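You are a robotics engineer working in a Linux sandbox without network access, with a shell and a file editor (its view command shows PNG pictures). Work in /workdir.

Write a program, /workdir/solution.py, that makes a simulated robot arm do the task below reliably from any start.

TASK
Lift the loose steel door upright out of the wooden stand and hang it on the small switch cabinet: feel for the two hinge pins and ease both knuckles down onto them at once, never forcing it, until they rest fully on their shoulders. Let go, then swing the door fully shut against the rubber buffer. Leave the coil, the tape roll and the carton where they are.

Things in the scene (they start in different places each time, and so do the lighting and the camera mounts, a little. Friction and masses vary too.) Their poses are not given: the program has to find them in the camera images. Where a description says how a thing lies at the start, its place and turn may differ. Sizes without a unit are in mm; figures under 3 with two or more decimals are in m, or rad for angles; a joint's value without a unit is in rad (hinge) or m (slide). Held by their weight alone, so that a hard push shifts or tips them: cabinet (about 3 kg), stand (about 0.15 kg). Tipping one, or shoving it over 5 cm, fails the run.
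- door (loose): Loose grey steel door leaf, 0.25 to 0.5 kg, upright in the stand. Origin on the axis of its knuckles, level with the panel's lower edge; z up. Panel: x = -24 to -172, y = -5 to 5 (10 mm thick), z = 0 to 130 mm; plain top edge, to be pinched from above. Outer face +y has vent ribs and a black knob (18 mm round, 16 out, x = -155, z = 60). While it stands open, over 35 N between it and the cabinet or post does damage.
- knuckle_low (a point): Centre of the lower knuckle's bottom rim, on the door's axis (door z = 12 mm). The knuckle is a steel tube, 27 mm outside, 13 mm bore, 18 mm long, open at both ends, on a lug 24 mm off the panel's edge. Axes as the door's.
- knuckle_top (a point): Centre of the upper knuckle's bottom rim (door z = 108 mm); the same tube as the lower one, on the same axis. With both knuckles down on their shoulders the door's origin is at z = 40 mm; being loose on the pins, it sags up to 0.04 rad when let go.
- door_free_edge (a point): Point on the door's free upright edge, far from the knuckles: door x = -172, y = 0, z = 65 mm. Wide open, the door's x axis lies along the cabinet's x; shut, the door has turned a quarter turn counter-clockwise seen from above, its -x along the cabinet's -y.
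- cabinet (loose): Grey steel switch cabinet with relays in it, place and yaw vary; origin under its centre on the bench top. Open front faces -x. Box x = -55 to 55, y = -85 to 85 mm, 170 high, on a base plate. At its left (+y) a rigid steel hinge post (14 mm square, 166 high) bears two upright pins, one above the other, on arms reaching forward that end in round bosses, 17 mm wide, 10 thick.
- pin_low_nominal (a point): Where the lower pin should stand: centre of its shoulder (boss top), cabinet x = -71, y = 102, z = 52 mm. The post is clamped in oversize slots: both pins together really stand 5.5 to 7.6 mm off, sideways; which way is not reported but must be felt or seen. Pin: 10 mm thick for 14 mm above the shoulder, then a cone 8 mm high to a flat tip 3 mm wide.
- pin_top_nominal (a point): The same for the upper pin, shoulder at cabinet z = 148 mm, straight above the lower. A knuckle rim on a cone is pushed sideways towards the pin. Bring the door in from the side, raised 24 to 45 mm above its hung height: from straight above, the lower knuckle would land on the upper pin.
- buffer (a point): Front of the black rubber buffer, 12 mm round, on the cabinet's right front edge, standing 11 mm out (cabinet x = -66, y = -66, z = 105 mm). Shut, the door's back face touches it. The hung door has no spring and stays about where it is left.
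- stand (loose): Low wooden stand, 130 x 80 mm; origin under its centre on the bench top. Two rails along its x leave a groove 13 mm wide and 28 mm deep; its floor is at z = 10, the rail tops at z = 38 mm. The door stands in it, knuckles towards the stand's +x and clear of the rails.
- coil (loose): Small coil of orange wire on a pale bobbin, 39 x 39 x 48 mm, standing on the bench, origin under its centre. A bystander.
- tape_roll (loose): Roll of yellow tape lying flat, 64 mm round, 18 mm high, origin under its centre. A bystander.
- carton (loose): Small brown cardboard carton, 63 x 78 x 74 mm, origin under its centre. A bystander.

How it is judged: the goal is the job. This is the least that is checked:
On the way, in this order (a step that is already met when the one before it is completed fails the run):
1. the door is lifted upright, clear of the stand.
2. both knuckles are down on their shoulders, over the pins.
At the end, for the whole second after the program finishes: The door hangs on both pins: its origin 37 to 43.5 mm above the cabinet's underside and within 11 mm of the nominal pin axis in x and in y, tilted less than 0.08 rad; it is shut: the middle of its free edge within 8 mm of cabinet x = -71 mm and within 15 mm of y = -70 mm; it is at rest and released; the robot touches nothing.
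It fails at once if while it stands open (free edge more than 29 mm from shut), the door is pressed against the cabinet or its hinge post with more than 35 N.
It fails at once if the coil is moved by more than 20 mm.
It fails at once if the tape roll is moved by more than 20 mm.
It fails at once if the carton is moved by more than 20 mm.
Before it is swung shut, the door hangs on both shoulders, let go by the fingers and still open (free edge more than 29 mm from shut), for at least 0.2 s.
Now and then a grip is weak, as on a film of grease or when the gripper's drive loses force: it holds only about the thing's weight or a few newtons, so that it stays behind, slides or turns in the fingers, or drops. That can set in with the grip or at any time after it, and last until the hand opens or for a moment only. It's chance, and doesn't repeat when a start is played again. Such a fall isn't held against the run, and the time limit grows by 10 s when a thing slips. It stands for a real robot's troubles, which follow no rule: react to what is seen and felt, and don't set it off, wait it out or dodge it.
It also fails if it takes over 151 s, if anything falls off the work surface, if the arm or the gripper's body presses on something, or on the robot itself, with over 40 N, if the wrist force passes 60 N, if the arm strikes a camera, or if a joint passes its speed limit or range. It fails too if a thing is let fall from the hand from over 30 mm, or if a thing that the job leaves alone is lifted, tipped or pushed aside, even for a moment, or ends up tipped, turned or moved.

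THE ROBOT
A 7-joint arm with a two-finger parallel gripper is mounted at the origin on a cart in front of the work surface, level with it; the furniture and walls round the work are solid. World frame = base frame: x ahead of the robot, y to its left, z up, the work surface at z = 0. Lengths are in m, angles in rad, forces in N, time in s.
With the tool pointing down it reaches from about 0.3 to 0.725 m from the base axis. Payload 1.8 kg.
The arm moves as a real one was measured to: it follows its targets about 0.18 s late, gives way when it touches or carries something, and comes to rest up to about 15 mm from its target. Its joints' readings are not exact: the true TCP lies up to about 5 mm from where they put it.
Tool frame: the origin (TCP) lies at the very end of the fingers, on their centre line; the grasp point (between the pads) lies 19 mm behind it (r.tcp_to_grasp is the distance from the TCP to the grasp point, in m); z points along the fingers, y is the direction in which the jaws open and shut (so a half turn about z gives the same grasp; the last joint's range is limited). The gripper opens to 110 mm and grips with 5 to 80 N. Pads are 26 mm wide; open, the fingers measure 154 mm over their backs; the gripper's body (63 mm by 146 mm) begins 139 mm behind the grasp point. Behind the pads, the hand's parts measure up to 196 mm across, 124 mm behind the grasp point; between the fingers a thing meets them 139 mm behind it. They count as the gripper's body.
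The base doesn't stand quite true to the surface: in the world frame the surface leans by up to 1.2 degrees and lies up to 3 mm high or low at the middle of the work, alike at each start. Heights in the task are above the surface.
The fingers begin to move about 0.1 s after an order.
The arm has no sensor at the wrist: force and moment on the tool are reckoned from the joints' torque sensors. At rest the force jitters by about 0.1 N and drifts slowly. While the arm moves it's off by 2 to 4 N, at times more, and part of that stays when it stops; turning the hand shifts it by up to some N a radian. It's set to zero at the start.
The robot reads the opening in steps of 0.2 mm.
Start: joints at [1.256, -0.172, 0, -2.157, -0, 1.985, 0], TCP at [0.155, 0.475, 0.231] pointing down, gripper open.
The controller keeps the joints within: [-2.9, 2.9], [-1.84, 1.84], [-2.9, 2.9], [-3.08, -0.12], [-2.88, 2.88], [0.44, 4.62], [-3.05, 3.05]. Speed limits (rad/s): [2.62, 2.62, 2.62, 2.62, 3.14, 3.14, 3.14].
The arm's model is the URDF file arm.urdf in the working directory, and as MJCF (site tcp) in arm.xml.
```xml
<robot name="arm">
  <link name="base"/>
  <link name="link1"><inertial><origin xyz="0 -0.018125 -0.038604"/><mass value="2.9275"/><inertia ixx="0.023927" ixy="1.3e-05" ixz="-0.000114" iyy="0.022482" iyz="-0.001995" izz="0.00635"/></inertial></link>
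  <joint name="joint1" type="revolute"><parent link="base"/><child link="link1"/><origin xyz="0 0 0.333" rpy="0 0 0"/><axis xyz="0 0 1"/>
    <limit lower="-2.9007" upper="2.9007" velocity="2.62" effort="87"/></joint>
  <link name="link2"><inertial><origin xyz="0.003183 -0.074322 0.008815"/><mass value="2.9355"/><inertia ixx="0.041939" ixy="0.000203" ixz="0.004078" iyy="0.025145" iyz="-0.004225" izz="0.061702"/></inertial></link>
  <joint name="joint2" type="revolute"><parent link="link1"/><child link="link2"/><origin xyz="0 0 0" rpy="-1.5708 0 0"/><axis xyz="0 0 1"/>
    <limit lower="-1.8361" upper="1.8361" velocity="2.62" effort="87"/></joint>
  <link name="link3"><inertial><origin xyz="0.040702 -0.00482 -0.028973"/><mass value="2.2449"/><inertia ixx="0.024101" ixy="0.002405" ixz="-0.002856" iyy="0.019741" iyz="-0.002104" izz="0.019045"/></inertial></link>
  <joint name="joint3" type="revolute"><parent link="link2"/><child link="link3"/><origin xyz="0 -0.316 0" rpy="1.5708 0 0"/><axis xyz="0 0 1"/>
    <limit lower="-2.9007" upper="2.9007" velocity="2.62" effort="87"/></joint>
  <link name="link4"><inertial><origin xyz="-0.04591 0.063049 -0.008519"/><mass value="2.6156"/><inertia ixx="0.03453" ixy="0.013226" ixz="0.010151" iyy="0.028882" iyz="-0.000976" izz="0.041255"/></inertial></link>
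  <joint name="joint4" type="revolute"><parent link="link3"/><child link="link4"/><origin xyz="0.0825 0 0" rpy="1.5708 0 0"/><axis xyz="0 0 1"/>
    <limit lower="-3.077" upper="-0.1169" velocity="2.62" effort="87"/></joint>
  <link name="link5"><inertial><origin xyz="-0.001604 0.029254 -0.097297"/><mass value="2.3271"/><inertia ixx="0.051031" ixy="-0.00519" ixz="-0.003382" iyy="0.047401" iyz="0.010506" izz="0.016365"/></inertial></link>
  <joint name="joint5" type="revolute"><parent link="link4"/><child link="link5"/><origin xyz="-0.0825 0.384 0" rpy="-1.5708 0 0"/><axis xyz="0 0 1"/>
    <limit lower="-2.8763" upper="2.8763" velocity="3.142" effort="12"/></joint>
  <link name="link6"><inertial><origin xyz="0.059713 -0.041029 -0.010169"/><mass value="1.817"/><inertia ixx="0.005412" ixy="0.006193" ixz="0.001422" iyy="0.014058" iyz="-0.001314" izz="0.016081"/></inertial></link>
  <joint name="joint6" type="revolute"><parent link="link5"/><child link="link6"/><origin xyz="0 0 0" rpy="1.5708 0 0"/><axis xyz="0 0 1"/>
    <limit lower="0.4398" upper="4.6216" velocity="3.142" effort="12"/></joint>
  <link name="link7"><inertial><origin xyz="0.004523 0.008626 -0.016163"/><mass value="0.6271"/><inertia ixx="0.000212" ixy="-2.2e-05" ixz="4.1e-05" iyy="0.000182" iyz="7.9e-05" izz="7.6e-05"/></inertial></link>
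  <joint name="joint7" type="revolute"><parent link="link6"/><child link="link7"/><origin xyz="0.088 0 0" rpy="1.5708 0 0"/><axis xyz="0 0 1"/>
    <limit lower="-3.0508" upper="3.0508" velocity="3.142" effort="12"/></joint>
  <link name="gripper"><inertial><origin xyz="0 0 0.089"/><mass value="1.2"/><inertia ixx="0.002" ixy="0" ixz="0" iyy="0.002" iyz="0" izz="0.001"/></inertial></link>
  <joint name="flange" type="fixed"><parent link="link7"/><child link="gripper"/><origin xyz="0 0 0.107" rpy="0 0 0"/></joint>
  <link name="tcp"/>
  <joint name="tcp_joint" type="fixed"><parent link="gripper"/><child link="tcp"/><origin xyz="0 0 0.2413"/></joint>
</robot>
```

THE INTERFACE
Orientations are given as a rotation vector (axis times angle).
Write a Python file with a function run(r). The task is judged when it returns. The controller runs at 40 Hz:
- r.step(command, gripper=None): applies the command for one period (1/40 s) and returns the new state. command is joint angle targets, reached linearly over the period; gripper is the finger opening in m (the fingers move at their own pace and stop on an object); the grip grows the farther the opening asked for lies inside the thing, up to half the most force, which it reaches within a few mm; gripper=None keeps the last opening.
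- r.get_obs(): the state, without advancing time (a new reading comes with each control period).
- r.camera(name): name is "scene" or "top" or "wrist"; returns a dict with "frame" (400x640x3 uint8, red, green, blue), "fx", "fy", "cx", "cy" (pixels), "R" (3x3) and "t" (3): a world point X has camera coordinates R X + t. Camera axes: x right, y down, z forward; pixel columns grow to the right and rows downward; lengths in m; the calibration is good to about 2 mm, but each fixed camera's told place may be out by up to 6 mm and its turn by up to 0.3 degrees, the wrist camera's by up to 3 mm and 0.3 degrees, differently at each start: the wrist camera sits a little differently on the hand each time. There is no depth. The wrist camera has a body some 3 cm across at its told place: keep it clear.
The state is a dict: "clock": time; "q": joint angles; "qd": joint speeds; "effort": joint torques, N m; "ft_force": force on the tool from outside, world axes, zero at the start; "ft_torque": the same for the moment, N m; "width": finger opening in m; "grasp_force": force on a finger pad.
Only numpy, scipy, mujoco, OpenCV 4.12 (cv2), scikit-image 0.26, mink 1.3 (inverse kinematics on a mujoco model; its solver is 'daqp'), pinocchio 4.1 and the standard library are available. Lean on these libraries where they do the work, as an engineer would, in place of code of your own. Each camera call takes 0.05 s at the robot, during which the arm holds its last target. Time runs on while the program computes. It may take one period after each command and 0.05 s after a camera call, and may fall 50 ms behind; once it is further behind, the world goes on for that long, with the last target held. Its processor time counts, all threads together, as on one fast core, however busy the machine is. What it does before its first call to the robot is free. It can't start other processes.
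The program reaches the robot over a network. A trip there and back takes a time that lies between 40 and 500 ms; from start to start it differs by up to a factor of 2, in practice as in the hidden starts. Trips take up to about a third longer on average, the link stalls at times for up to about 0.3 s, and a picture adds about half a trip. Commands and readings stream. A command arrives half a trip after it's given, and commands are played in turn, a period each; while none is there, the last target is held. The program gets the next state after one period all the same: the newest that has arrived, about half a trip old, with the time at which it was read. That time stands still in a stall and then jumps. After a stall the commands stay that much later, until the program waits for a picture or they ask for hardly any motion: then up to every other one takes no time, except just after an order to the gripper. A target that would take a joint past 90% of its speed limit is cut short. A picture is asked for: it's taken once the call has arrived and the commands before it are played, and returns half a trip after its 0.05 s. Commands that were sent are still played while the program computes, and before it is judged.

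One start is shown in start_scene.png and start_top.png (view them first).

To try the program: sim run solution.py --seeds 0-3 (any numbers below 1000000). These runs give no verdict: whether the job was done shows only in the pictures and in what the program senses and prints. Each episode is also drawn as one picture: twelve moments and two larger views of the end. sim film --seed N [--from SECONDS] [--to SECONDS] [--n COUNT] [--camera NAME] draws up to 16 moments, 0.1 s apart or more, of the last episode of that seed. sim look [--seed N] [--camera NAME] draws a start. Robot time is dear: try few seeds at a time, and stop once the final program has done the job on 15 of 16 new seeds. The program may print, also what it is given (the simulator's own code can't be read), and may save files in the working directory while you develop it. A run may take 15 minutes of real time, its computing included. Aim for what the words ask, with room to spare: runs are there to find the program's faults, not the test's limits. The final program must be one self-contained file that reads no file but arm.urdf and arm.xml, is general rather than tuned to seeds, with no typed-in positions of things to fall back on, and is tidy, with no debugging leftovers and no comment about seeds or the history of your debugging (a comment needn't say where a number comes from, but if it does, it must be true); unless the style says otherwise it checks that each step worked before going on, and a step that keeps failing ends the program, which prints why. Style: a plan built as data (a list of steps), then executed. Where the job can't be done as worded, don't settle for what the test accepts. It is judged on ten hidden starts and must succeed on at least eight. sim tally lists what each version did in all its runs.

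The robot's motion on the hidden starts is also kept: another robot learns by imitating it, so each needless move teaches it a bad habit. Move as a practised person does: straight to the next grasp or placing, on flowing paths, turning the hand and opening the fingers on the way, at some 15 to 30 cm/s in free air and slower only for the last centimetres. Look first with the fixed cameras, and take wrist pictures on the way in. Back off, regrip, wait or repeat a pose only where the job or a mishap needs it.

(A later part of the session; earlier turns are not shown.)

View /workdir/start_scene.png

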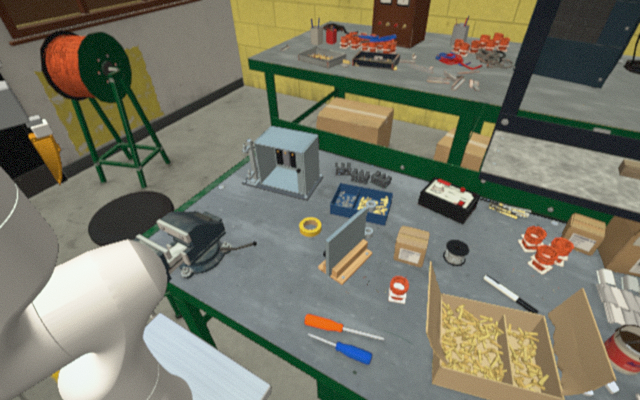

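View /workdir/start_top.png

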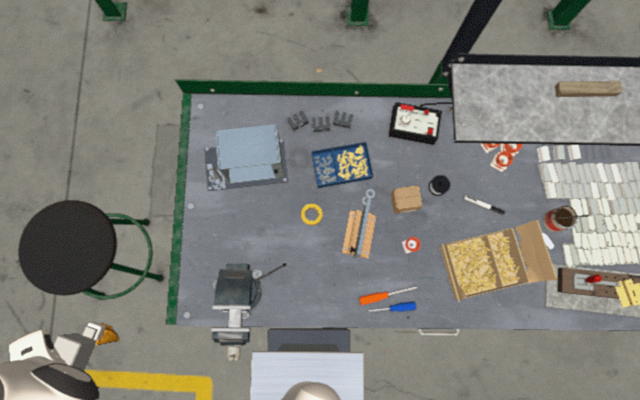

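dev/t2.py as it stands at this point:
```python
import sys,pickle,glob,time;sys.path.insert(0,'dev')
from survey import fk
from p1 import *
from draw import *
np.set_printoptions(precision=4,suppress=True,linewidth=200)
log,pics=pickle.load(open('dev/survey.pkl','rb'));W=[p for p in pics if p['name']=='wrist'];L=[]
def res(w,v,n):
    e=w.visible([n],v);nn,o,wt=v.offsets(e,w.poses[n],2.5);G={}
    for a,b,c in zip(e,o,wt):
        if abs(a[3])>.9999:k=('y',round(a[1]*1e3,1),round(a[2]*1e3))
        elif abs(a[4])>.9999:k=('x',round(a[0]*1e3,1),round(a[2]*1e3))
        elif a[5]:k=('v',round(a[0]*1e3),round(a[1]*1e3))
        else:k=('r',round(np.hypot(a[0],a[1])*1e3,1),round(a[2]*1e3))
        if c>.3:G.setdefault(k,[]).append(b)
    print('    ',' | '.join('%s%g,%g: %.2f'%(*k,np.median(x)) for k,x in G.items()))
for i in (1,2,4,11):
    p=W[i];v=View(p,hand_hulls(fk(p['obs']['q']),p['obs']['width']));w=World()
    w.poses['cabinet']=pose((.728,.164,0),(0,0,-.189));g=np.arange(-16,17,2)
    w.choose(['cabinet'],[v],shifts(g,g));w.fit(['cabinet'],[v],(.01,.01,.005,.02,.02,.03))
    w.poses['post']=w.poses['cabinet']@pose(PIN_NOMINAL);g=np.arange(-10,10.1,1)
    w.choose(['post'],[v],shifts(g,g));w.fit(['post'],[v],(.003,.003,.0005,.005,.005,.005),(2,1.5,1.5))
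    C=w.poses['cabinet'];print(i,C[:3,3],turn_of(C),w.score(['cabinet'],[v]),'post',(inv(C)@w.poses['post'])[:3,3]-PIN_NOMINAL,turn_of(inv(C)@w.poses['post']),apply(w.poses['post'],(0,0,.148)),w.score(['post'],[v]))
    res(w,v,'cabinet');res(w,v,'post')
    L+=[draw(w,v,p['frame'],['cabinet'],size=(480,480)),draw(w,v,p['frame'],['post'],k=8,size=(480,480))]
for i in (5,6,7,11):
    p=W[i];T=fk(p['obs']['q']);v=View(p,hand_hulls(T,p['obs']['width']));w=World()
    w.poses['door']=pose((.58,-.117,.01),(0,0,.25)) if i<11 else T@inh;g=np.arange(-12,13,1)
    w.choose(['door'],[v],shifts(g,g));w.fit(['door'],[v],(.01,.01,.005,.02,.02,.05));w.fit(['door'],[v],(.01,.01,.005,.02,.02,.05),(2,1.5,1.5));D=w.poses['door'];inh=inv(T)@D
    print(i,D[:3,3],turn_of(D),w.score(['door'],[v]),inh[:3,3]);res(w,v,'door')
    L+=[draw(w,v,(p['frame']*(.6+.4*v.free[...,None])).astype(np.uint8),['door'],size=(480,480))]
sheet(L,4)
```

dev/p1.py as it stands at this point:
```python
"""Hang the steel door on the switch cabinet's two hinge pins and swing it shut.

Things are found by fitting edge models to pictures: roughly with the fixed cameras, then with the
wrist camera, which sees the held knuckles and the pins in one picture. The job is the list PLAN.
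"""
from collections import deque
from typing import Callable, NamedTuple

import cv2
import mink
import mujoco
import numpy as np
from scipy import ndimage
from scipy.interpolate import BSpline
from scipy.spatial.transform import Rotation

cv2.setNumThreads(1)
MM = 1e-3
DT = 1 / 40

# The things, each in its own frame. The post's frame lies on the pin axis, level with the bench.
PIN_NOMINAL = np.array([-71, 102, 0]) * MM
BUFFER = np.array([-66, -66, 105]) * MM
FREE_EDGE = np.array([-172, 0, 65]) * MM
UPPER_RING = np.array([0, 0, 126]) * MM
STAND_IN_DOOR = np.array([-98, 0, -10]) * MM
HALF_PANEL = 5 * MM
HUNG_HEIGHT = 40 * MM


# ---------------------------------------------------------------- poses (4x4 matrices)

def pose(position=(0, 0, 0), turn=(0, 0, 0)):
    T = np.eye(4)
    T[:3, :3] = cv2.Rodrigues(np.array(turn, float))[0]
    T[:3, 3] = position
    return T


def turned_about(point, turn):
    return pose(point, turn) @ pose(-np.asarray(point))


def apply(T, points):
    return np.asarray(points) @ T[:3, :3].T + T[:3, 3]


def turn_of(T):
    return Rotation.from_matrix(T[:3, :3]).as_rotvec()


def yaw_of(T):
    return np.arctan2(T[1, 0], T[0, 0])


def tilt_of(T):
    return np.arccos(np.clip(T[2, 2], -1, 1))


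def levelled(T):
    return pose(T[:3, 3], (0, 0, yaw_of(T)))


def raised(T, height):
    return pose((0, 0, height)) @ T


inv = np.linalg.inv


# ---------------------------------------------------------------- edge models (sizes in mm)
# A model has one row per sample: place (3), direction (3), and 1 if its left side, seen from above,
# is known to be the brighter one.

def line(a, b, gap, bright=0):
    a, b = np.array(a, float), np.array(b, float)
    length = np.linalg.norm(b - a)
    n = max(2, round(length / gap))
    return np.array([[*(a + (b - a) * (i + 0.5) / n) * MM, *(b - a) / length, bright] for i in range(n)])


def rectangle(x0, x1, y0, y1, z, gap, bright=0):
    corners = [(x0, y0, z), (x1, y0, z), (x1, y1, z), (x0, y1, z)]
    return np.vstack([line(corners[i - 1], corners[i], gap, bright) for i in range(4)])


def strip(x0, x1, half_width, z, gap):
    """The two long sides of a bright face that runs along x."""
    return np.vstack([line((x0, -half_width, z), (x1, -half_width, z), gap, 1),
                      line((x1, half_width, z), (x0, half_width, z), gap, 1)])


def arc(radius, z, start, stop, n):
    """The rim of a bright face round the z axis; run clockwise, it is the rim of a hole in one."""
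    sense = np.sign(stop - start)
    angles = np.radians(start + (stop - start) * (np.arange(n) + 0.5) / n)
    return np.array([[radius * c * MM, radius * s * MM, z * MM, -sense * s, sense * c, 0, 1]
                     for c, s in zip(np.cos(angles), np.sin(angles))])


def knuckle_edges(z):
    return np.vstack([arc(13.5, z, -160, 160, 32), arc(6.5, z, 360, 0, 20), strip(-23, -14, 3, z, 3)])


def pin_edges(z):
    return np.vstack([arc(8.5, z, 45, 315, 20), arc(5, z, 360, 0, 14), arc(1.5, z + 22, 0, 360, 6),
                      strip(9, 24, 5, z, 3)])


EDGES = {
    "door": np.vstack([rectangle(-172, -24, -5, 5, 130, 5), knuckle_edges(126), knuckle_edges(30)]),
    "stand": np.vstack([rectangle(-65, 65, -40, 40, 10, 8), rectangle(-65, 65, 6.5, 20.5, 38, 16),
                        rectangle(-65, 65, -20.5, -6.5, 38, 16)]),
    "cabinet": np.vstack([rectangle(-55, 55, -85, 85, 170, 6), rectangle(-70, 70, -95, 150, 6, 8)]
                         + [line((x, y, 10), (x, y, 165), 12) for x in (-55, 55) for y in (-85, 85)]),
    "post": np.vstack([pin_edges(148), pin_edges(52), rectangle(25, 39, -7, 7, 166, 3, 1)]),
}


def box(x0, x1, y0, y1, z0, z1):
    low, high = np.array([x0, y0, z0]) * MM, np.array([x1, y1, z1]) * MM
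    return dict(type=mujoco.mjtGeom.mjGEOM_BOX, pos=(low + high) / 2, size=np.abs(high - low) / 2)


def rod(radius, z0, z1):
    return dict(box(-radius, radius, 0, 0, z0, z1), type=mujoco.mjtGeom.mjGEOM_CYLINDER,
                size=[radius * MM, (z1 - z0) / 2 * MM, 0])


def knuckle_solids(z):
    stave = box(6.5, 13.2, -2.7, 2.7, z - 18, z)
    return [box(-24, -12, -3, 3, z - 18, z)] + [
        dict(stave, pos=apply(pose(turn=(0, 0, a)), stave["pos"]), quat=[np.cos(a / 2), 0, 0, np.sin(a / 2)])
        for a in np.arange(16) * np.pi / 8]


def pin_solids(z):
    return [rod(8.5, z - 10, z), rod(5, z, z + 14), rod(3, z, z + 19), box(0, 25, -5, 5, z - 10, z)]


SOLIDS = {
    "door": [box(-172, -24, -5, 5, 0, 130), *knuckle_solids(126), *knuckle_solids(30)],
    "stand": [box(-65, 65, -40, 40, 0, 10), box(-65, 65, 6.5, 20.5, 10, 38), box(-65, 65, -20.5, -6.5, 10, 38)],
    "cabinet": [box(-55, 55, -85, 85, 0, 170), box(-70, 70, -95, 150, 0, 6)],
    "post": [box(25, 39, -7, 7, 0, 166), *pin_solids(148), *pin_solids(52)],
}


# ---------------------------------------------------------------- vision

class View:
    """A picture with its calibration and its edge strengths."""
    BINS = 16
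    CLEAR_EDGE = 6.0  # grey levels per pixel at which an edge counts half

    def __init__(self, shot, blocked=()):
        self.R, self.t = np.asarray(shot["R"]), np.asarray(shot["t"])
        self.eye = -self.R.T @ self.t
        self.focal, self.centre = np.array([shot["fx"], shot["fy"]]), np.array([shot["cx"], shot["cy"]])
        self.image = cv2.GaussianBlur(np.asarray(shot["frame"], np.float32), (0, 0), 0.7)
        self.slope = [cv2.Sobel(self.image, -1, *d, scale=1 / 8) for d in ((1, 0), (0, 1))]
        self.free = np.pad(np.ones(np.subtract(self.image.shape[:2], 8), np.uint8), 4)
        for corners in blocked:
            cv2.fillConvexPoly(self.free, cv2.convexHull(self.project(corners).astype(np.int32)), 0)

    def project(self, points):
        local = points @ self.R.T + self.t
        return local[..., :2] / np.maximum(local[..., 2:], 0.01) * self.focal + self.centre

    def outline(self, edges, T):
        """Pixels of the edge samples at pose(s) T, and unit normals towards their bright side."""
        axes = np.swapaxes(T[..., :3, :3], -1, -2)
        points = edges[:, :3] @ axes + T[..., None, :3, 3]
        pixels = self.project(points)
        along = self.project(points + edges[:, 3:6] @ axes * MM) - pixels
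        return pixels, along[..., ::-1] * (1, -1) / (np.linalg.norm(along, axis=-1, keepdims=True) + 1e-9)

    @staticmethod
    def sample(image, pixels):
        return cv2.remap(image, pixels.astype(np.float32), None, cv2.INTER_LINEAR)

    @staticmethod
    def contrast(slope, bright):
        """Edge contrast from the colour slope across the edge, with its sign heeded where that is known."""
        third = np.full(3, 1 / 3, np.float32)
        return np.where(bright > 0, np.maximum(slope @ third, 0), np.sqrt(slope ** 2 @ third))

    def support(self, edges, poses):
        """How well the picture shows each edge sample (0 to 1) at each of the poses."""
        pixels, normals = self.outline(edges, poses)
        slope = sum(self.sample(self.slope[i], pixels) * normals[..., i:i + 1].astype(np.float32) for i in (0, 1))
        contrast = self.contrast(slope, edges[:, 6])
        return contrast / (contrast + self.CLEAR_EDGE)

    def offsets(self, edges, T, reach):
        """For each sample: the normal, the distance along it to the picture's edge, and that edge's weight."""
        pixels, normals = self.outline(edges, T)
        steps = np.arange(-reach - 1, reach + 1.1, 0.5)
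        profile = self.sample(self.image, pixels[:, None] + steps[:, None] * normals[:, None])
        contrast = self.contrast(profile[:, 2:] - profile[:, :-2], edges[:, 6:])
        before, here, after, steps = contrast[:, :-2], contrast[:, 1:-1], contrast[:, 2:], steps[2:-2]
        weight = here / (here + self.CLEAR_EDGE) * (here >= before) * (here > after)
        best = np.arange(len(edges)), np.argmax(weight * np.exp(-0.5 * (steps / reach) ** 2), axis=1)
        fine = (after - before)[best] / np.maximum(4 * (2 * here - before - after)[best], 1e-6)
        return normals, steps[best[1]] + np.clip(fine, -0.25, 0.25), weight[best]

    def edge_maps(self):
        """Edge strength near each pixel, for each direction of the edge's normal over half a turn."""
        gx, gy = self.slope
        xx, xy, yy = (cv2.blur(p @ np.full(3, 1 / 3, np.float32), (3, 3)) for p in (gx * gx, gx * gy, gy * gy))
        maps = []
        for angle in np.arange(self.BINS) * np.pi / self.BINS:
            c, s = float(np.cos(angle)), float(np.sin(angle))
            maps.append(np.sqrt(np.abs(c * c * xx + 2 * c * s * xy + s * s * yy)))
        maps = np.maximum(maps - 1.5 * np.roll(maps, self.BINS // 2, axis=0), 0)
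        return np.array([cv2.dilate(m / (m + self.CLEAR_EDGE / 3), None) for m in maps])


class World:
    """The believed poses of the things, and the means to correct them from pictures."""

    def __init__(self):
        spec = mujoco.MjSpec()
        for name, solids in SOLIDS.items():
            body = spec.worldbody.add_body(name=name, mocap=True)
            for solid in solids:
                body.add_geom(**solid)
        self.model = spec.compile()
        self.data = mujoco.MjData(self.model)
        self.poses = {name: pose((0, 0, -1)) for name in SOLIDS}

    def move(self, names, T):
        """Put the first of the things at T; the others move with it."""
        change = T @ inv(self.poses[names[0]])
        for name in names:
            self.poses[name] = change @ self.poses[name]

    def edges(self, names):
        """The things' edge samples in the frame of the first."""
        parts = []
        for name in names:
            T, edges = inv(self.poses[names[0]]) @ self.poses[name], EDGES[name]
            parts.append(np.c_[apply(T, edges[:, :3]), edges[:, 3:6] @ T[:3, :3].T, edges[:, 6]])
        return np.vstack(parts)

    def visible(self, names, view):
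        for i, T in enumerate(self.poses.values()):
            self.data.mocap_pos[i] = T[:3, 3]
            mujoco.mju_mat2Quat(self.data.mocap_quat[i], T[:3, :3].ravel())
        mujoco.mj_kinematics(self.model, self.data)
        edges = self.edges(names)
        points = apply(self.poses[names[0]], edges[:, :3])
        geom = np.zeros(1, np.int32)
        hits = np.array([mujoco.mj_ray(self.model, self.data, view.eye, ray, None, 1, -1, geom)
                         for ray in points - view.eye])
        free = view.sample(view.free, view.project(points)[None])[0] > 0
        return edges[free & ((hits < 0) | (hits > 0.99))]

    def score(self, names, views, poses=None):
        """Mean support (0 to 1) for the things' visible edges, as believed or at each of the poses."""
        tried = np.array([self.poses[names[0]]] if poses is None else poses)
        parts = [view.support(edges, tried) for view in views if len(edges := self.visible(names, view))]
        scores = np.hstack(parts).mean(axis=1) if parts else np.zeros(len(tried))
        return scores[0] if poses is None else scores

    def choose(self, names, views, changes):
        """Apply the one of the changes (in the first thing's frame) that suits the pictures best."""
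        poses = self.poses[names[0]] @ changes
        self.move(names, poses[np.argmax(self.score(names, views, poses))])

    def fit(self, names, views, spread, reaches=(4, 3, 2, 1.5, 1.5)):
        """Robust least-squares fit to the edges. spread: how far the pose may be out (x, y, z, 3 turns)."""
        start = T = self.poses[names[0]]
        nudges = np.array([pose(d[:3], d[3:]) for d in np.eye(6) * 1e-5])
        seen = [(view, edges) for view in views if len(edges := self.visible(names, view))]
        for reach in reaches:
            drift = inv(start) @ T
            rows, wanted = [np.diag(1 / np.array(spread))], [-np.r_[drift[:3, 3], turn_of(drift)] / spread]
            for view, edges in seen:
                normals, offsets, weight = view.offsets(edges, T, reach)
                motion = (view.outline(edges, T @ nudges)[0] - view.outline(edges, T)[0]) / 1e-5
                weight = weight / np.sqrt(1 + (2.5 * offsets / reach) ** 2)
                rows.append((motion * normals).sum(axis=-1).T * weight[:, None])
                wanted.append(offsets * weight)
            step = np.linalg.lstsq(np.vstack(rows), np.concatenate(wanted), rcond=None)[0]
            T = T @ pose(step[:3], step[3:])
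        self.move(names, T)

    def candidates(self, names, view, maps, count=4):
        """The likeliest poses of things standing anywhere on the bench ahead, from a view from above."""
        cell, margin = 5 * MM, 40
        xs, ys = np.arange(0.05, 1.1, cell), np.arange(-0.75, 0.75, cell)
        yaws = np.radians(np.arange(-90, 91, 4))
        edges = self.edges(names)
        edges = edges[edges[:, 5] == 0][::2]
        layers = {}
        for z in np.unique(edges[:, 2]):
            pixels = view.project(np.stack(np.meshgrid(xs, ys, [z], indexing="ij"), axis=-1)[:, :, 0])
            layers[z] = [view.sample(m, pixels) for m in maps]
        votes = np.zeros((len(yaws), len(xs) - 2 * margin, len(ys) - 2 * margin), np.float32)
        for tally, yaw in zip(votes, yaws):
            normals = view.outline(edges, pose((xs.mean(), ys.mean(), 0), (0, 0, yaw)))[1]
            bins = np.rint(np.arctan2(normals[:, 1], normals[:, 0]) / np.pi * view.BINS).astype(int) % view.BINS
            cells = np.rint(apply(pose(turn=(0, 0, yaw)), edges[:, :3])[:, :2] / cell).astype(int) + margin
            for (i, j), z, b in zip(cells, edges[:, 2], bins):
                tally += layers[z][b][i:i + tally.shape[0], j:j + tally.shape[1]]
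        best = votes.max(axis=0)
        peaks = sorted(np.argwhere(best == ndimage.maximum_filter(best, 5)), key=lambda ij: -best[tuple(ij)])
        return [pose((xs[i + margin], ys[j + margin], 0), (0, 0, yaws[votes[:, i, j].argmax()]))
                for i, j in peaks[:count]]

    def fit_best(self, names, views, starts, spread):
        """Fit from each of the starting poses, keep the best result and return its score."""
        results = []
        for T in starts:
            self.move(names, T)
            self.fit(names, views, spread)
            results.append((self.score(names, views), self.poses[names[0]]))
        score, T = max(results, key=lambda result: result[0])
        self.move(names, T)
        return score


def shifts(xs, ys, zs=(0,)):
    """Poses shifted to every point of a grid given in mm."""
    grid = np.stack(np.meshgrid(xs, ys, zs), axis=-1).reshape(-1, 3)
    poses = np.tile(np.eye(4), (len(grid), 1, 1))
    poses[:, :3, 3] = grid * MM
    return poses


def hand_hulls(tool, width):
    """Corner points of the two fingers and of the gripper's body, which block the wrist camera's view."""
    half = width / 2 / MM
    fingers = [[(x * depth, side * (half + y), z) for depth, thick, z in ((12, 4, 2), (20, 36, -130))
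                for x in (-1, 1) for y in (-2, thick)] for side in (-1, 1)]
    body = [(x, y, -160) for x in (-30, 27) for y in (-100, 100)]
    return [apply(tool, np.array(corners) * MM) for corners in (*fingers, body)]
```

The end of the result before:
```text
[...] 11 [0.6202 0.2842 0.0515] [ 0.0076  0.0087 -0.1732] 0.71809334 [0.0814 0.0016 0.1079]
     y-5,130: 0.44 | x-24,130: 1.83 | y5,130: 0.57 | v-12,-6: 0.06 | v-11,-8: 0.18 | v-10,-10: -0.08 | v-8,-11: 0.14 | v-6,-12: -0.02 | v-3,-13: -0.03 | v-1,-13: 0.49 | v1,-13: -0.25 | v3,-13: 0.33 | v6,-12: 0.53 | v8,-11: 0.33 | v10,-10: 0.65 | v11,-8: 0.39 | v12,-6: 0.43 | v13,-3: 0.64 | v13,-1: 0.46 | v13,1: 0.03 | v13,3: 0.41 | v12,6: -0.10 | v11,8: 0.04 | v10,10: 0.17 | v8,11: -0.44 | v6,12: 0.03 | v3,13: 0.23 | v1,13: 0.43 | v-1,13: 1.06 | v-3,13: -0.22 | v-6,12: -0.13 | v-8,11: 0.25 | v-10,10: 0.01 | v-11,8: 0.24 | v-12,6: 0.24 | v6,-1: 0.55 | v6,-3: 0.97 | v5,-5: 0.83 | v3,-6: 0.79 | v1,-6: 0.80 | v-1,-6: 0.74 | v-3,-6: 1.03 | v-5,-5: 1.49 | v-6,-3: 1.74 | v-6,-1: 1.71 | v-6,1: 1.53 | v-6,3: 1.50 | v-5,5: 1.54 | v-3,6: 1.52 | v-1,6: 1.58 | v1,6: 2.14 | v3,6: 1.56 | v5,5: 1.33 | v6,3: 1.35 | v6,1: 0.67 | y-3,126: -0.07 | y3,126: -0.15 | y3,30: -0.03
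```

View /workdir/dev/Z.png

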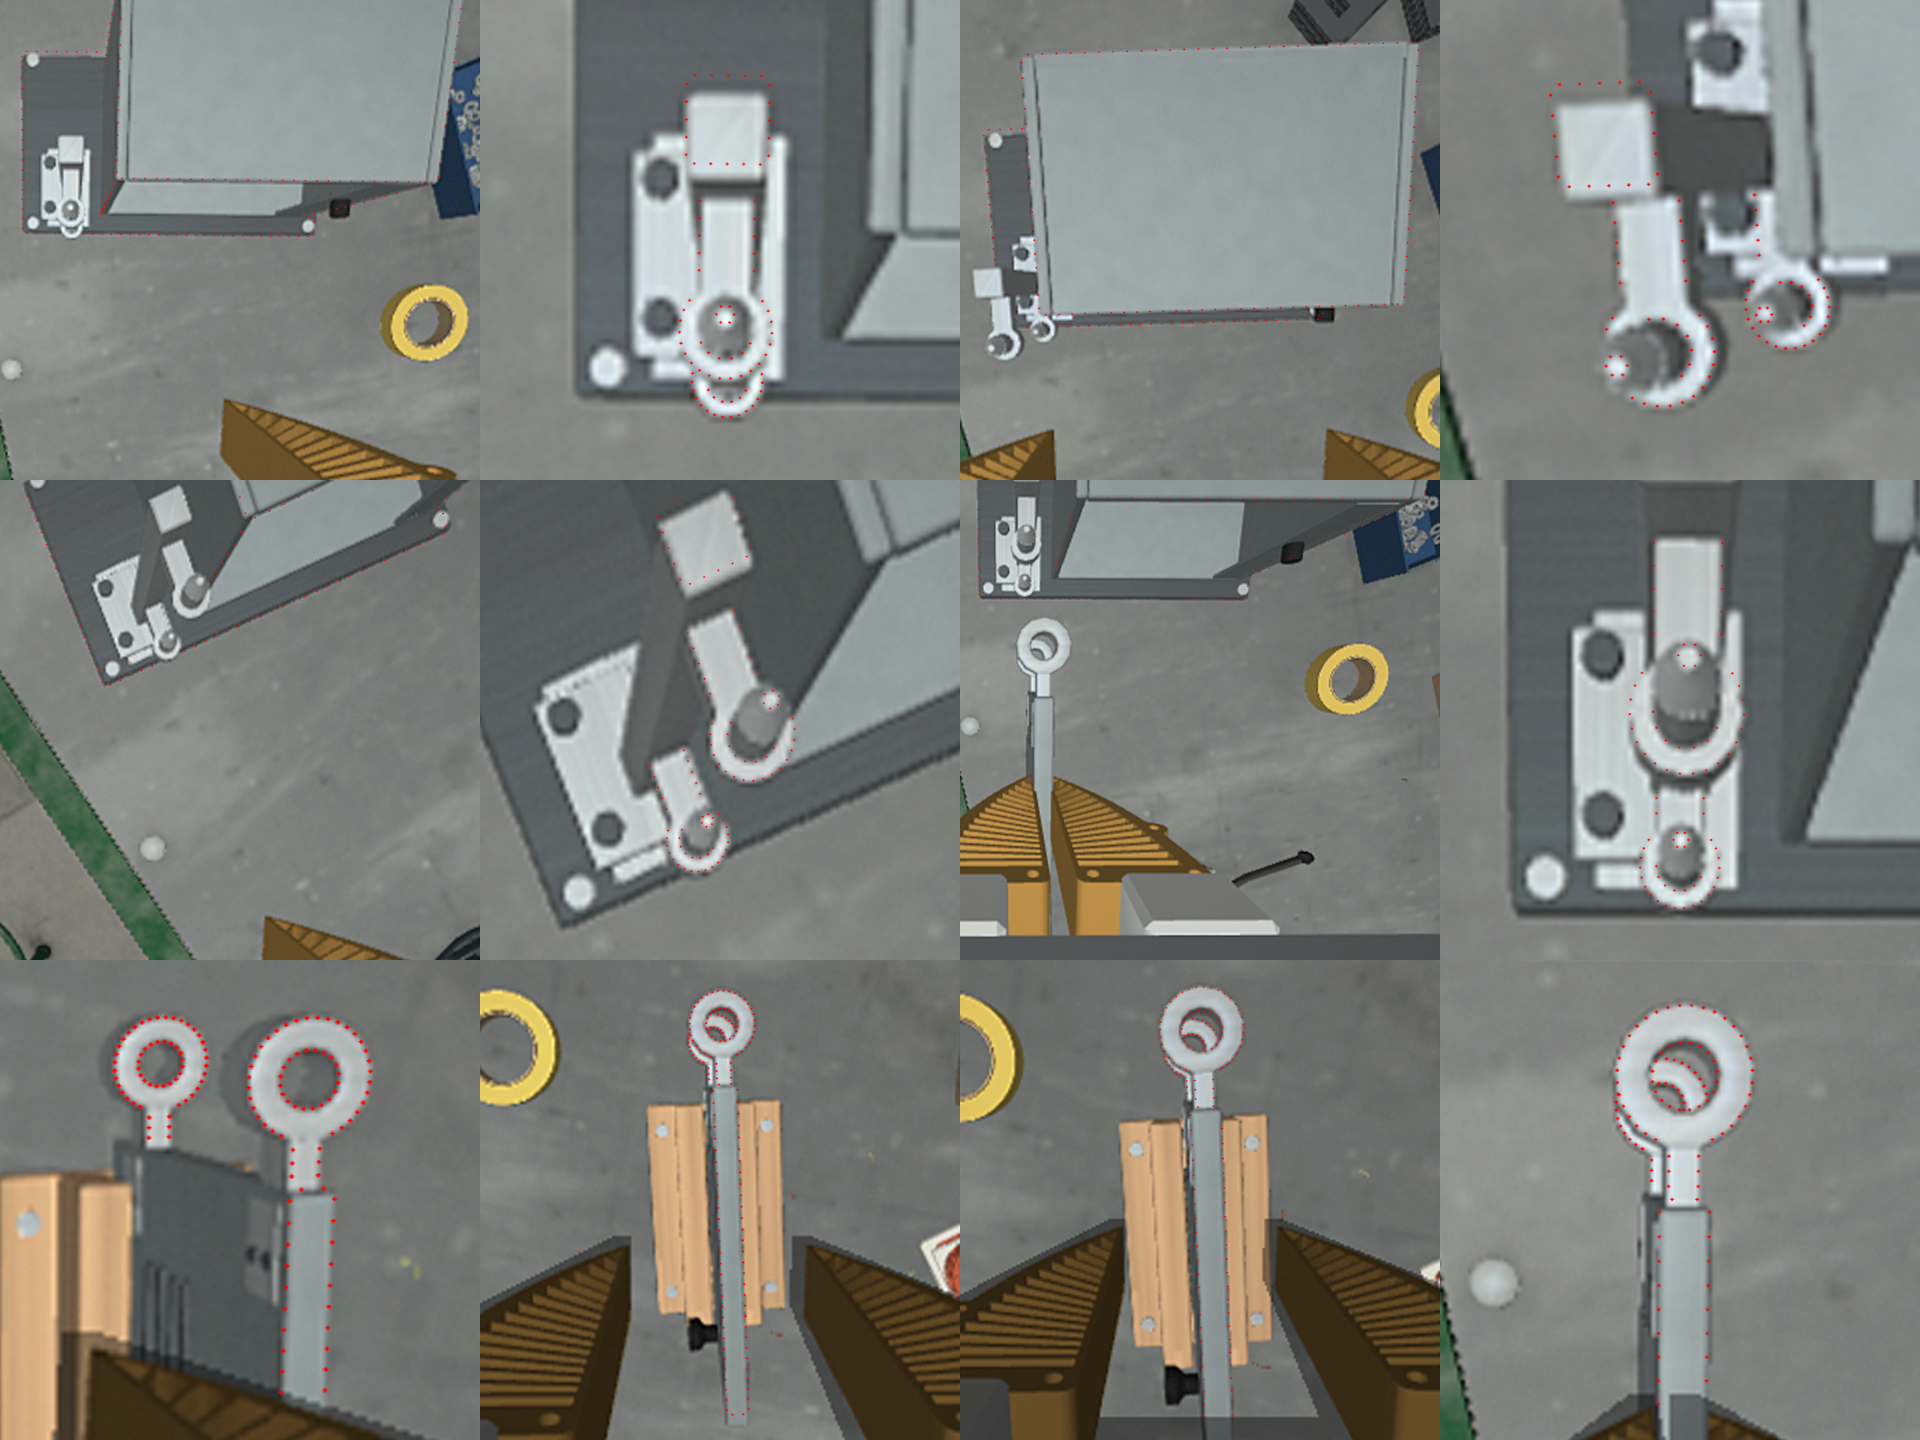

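```bash
cd /workdir; cat > dev/t3.py <<'E'
exec(open('dev/t2.py').read().split('for i in (1,2')[0])
# rectify onto the plane of the door top, assuming the stated height
def rect(p,T,z,x0,x1,y0,y1,k=8):
    v=View(p);X,Y=np.meshgrid(np.arange(x0,x1,1/k),np.arange(y1,y0,-1/k));P=apply(T,np.stack([X,Y,X*0+z],-1)*MM)
    im=cv2.remap(p['frame'],v.project(P).astype(np.float32),None,cv2.INTER_CUBIC)
    for x in (-172,-24):cv2.line(im,(int((x-x0)*k),100),(int((x-x0)*k),220),(255,0,0))
    for r in (6.5,13.5):cv2.circle(im,(int(-x0*k),int(y1*k)),int(r*k),(255,0,0))
    return im
for i in (2,5,6,7,8):
    p=W[i];T=fk(p['obs']['q']);v=View(p,hand_hulls(T,p['obs']['width']));w=World()
    w.poses['door']=pose((.575,-.12,.011),(0,0.005,.275));g=np.arange(-12,13,1)
    w.choose(['door'],[v],shifts(g,g));w.fit(['door'],[v],(.01,.01,1e-6,.02,.02,.05));D=w.poses['door'];print(i,D[:3,3],turn_of(D),v.eye)
    L.append(rect(p,D,126,-190,25,-20,20))
sheet(L,1)
# straightness of the bench edge
for i in (1,5,11):
    f=W[i]['frame'].astype(float);g=f[...,1]-(f[...,0]+f[...,2])/2;P=[]
    for y in range(2,215 if i!=5 else 290,4):
        u=np.where(g[y,:300]>14)[0]
        if len(u):P.append((y,u.max()))
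    P=np.array(P);print(np.polyfit(P[:,0]/100,P[:,1],2))
E
python3 dev/t3.py
```

View /workdir/dev/Z.png

```text
2 [ 0.5798 -0.125   0.011 ] [ 0.001  -0.0011  0.2437] [0.688  0.197  0.4342]
5 [ 0.5753 -0.123   0.011 ] [-0.0052  0.0098  0.2698] [0.5639 0.0067 0.4216]
6 [ 0.5726 -0.1229  0.011 ] [-0.0037  0.0047  0.2764] [ 0.5512 -0.1119  0.4122]
7 [ 0.5733 -0.1204  0.011 ] [-0.0022  0.001   0.2817] [ 0.5589 -0.114   0.3224]
8 [ 0.5736 -0.1206  0.011 ] [0.0012 0.0011 0.2453] [ 0.559  -0.1139  0.3224]
[  0.0008  21.8126 230.6263]
[ 12.0077 -27.2376  78.3582]
[ -0.1214  23.242  224.7726]
```

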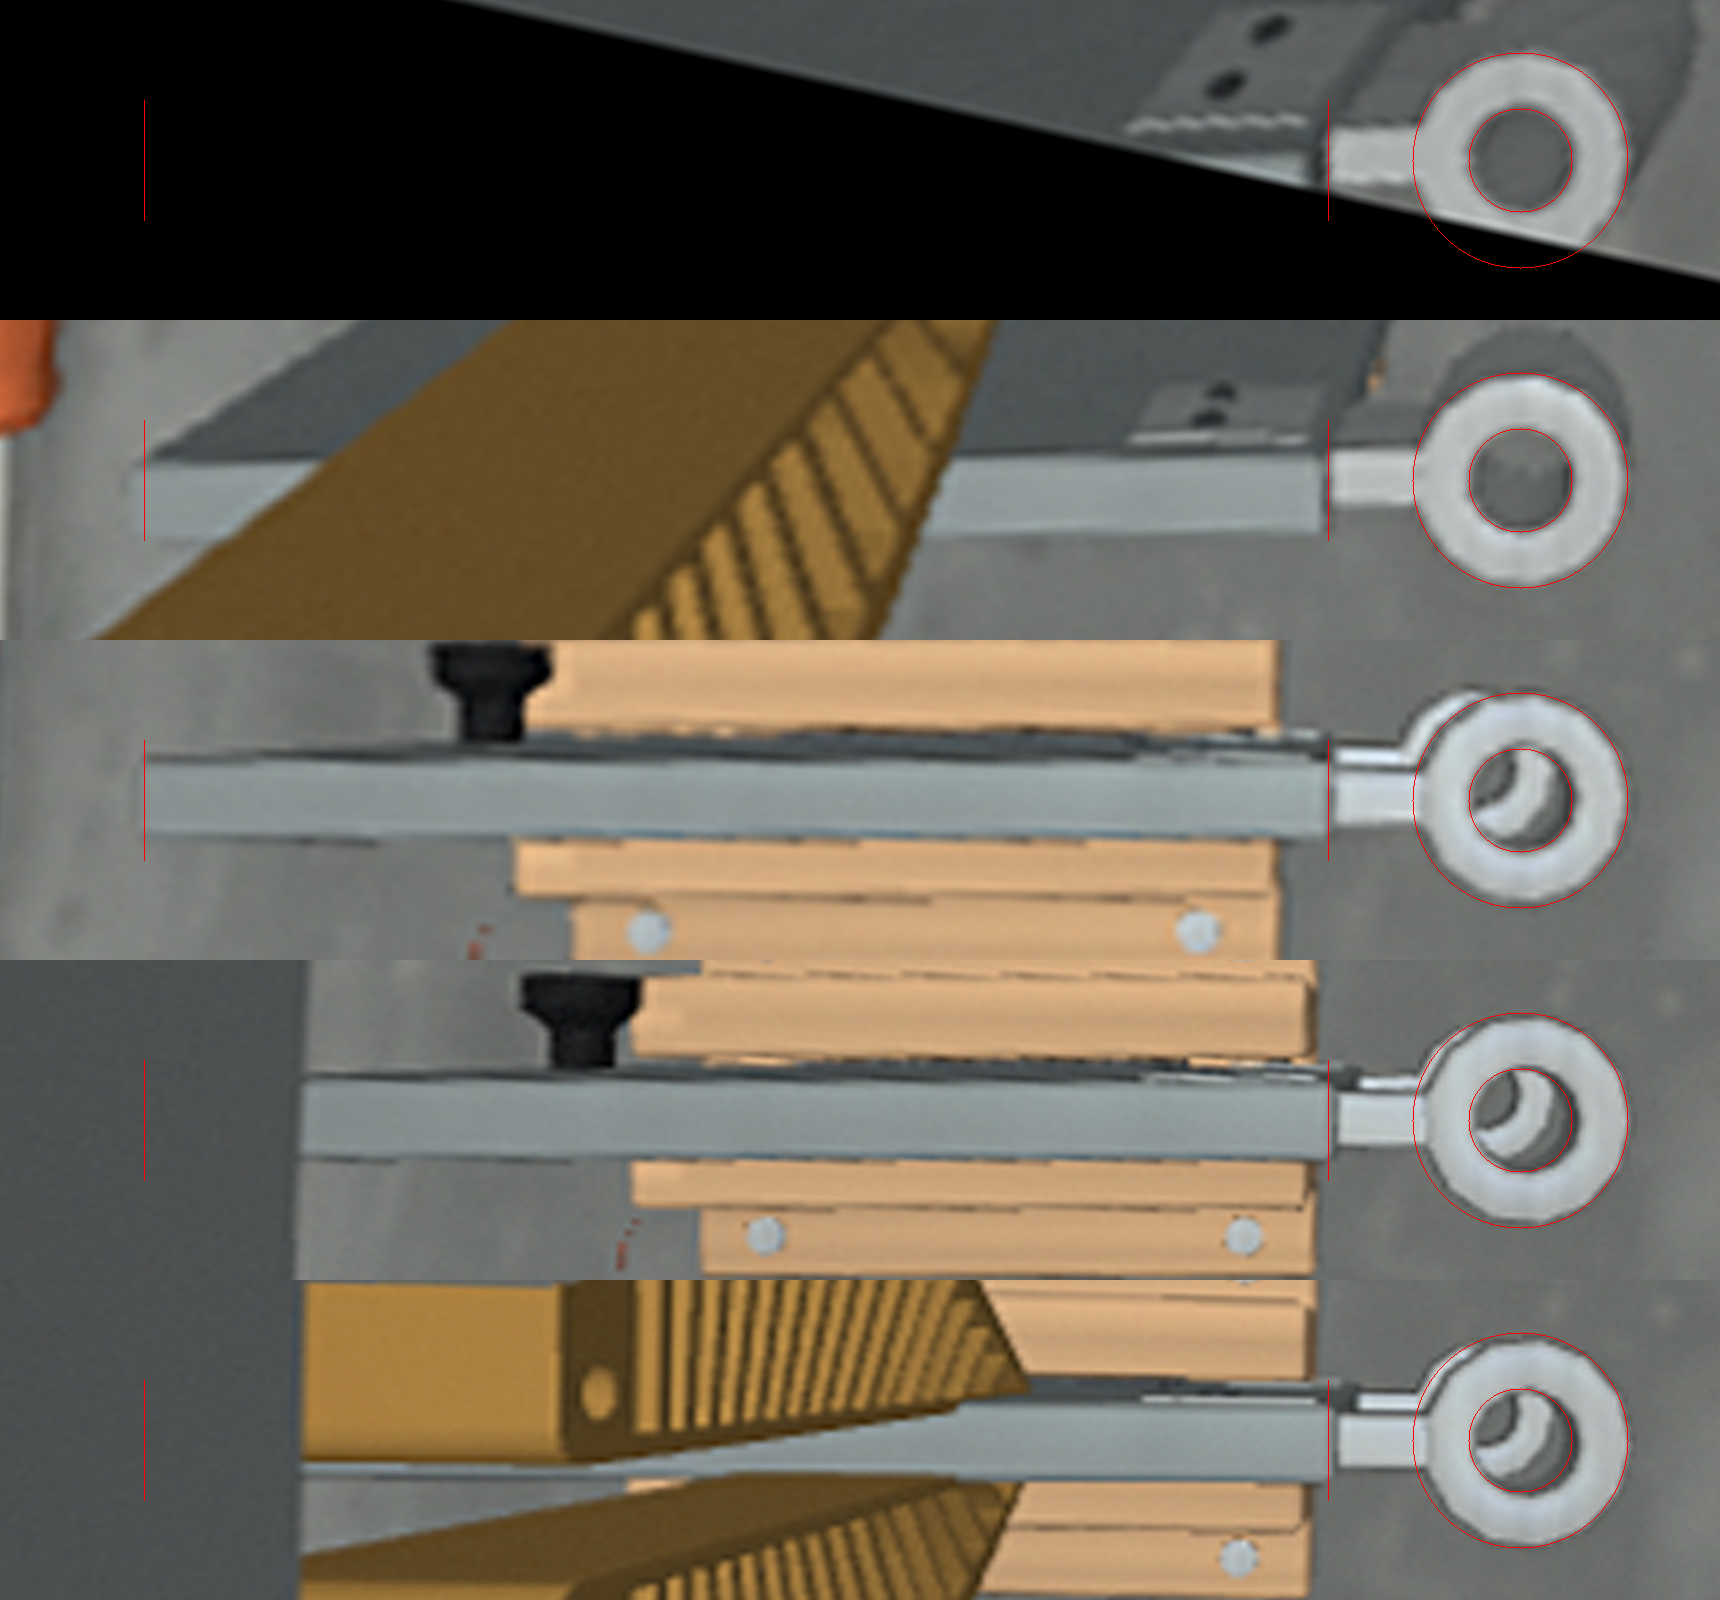

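```bash
cd /workdir; sed -i 's/arc(13.5, z, -160, 160, 32), arc(6.5, z, 360, 0, 20)/arc(12.9, z, -160, 160, 32), arc(6.75, z, 360, 0, 20)/; s/box(6.5, 13.2, -2.7, 2.7/box(6.5, 13, -2.6, 2.6/; s/strip(9, 24, 5, z, 3)/strip(9, 21, 4.8, z, 3)/; s/arc(8.5, z, 45/arc(8.3, z, 45/; s/rectangle(25, 39, -7, 7, 166/rectangle(22.3, 35.7, -6.7, 6.7, 166/; s/box(25, 39, -7/box(22, 36, -7/; s/box(0, 25, -5/box(0, 22, -5/; s/        return np.vstack(parts)$/        return np.vstack(parts).round(6)/' dev/p1.py
cat > dev/t4.py <<'E'
exec(open('dev/t2.py').read().split('for i in (1,2')[0])
full=EDGES['cabinet']
for i in (0,1,2,3,4,10,11):
    p=W[i];v=View(p,hand_hulls(fk(p['obs']['q']),p['obs']['width']));w=World();EDGES['cabinet']=full
    w.poses['cabinet']=pose((.728,.164,0),(0,0,-.189));g=np.arange(-16,17,2)
    w.choose(['cabinet'],[v],shifts(g,g));w.fit(['cabinet'],[v],(.01,.01,.005,.02,.02,.03))
    w.poses['post']=w.poses['cabinet']@pose(PIN_NOMINAL);g=np.arange(-10,10.1,1)
    w.choose(['post'],[v],shifts(g,g));w.fit(['post'],[v],(.005,.005,.0005,.05,.05,.005),(2,1.5,1.5))
    P=w.poses['post'];print(i,turn_of(P),turn_of(w.poses['cabinet']),apply(P,(0,0,.148)));res(w,v,'post')
    C=w.poses['cabinet'];C=C@turned_about((-.055,0,.17),turn_of(inv(C)@P)*(1,1,0));w.poses['cabinet']=C;res(w,v,'cabinet')
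E
python3 dev/t4.py; python3 dev/t2.py | tail -8
```

```text
0 [-0.0066  0.0007 -0.1829] [ 0.0003  0.0076 -0.183 ] [0.6792 0.2798 0.1494]
     r8.3,148: 0.22 | y-5,148: -0.17 | r5,148: 0.22 | r1.5,170: 0.22 | y1.5,170: 0.13 | y-1.5,170: 0.03 | y-4.8,148: 0.44 | y4.8,148: 0.65 | r8.3,52: -0.01 | y-5,52: 0.13 | r5,52: -0.06 | x22.3,166: 0.59 | y-6.7,166: 0.57 | x35.7,166: -0.08 | y6.7,166: 0.38
     x-55,170: 0.12 | y-85,170: 0.51 | y85,170: 0.01 | x-70,6: -0.85 | y-95,6: 0.69 | x70,6: 1.25 | y150,6: -0.79 | v-55,-85: 0.02 | v-55,85: -0.76 | v55,85: 0.21
1 [-0.0083  0.0053 -0.1836] [-0.0005  0.0083 -0.1837] [0.6795 0.2798 0.1489]
     r8.3,148: 0.12 | r5,148: 0.24 | r1.5,170: 0.38 | y1.5,170: 0.34 | y-1.5,170: -0.06 | y-4.8,148: 0.43 | y4.8,148: 0.63 | r8.3,52: -0.01 | r5,52: -0.16 | x22.3,166: 0.24 | y-6.7,166: 0.44 | x35.7,166: -0.23 | y6.7,166: 0.13
     x-55,170: 0.11 | y-85,170: 0.51 | y85,170: 0.06 | x-70,6: -0.40 | y-95,6: 0.59 | x70,6: 2.48 | y150,6: -0.93 | v-55,-85: 0.17 | v-55,85: -0.61 | v55,85: 0.41
2 [-0.0049  0.0046 -0.1819] [-0.0011  0.0078 -0.1816] [0.6769 0.2795 0.1476]
     r8.3,148: -0.01 | r5,148: -0.19 | y-5,148: 0.01 | r1.5,170: 0.31 | y1.5,170: 0.05 | y-1.5,170: 0.05 | y-4.8,148: 0.06 | y4.8,148: 0.18 | r8.3,52: -0.01 | r5,52: 0.08 | y-5,52: 0.03 | r1.5,74: 0.03 | y1.5,74: -0.11 | y-1.5,74: -0.10 | y4.8,52: -0.30 | x22.3,166: 1.47 | y-6.7,166: 0.10 | x35.7,166: -0.19 | y6.7,166: 0.47
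     x-55,170: -0.13 | y-85,170: 0.45 | x55,170: -0.04 | y85,170: 0.31 | x-70,6: -0.44 | y-95,6: 1.95 | y150,6: -0.35
3 [-0.0024 -0.0045 -0.1758] [ 0.0031  0.0051 -0.1758] [0.6781 0.2828 0.1501]
     r8.3,148: 0.03 | r8.3,52: 0.24 | y-5,52: -0.02 | r5,52: -0.11 | y5,52: 0.07 | r1.5,74: 0.53 | y1.5,74: 0.05 | y-1.5,74: 0.16 | y-4.8,52: 0.13 | y4.8,52: 0.18
     x-70,6: -1.39 | y-95,6: -0.10 | y150,6: -0.76 | v-55,-85: 0.20 | v-55,85: -0.14
4 [-0.0069 -0.0032 -0.1788] [ 0.0059 -0.0078 -0.1792] [0.6803 0.2817 0.1503]
     r8.3,148: -0.10 | r5,148: 0.04 | y5,148: -0.18 | r1.5,170: 0.18 | y1.5,170: 0.54 | y-1.5,170: -0.37 | y-4.8,148: 0.11 | y4.8,148: 0.00 | r8.3,52: 0.02 | r5,52: -0.02 | y5,52: 0.29 | r1.5,74: 0.21 | y1.5,74: -0.08 | y-1.5,74: 0.40 | y-4.8,52: -0.86 | y4.8,52: -0.04 | x22.3,166: 0.78 | y-6.7,166: 0.19 | x35.7,166: -0.67 | y6.7,166: -0.06
     x-55,170: 0.41 | y85,170: -0.82 | x-70,6: 0.50 | y-95,6: 0.59 | y150,6: -1.54 | v-55,-85: -0.73 | v-55,85: -0.95
10 [-0.0027 -0.0002 -0.1749] [ 0.0049  0.0058 -0.1751] [0.6784 0.2822 0.1493]
     r8.3,148: -0.07 | y-5,148: -0.17 | r5,148: -0.12 | r1.5,170: 0.45 | y1.5,170: 0.03 | y-1.5,170: 0.28 | y-4.8,148: 0.32 | y4.8,148: 0.08 | r8.3,52: 0.01 | y-5,52: 0.07 | r5,52: -0.12 | r1.5,74: 0.42 | y1.5,74: 0.15 | y-1.5,74: -0.00 | y-4.8,52: 0.74 | y4.8,52: -0.05
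     x-55,170: 0.02 | y-85,170: 0.53 | y85,170: -1.11 | x-70,6: -0.69 | y-95,6: 1.44 | y150,6: -0.97 | v-55,-85: 0.10 | v-55,85: 0.03
11 [-0.003  -0.0006 -0.1767] [ 0.0018  0.0055 -0.1767] [0.6784 0.2822 0.1494]
     r8.3,148: 0.09 | r5,148: -0.25 | y5,148: 0.02 | r1.5,170: 0.34 | y1.5,170: 0.25 | y-1.5,170: 0.12 | y-4.8,148: 0.10 | y4.8,148: 0.08 | r8.3,52: 0.05 | r5,52: -0.15 | y5,52: 0.26 | r1.5,74: 0.24 | y1.5,74: 0.13 | y-1.5,74: 0.18 | y-4.8,52: 0.63 | y4.8,52: 0.53
     x-55,170: -0.04 | y-85,170: 0.37 | y85,170: -0.21 | x-70,6: -0.87 | y-95,6: 1.26 | y150,6: -0.66 | v-55,-85: 0.26 | v-55,85: -0.51
5 [ 0.5755 -0.1245  0.0068] [-0.0029  0.0109  0.2711] 0.8219168 [0.0537 0.1223 0.1922]
     y-5,130: 0.33 | x-24,130: 0.14 | y5,130: 0.55 | r12.9,126: -0.03 | r6.8,126: -0.02 | r6.7,126: 0.00 | y-3,126: -0.05 | y3,126: -0.80 | r12.9,30: 0.08 | r6.8,30: 0.04 | r6.7,30: -0.04 | y-3,30: -0.07 | y3,30: -0.50
6 [ 0.5723 -0.1229  0.0051] [-0.0029  0.0145  0.2772] 0.7718659 [0.0854 0.0062 0.1849]
     x-172,130: -0.95 | y-5,130: 0.04 | x-24,130: -0.28 | y5,130: 0.07 | r12.9,126: 0.20 | r6.8,126: 0.31 | r6.7,126: 0.36 | y-3,126: 0.06 | y3,126: 0.09 | r12.9,30: 0.08 | r6.8,30: 0.09 | r6.7,30: 0.24 | y3,30: -0.13
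7 [ 0.5729 -0.1205  0.0052] [-0.0009  0.0146  0.2735] 0.76640695 [0.0808 0.0003 0.0949]
     y-5,130: -0.59 | x-24,130: -0.16 | y5,130: 0.84 | r12.9,126: 0.15 | r6.8,126: 0.46 | r6.7,126: 0.42 | y-3,126: -0.35 | y3,126: 0.12 | r12.9,30: -0.00 | r6.8,30: 0.33 | r6.7,30: 0.10 | y3,30: 0.04
11 [0.6194 0.2847 0.0606] [ 0.0055  0.0099 -0.1673] 0.76480114 [0.0805 0.0013 0.0988]
     y-5,130: 1.26 | x-24,130: 0.30 | y5,130: 0.51 | r12.9,126: 0.07 | r6.8,126: 0.52 | r6.7,126: 0.52 | y-3,126: 0.33 | y3,126: -0.07 | r12.9,30: 0.30 | r6.8,30: 0.30 | r6.7,30: 0.48 | y3,30: -0.01
```

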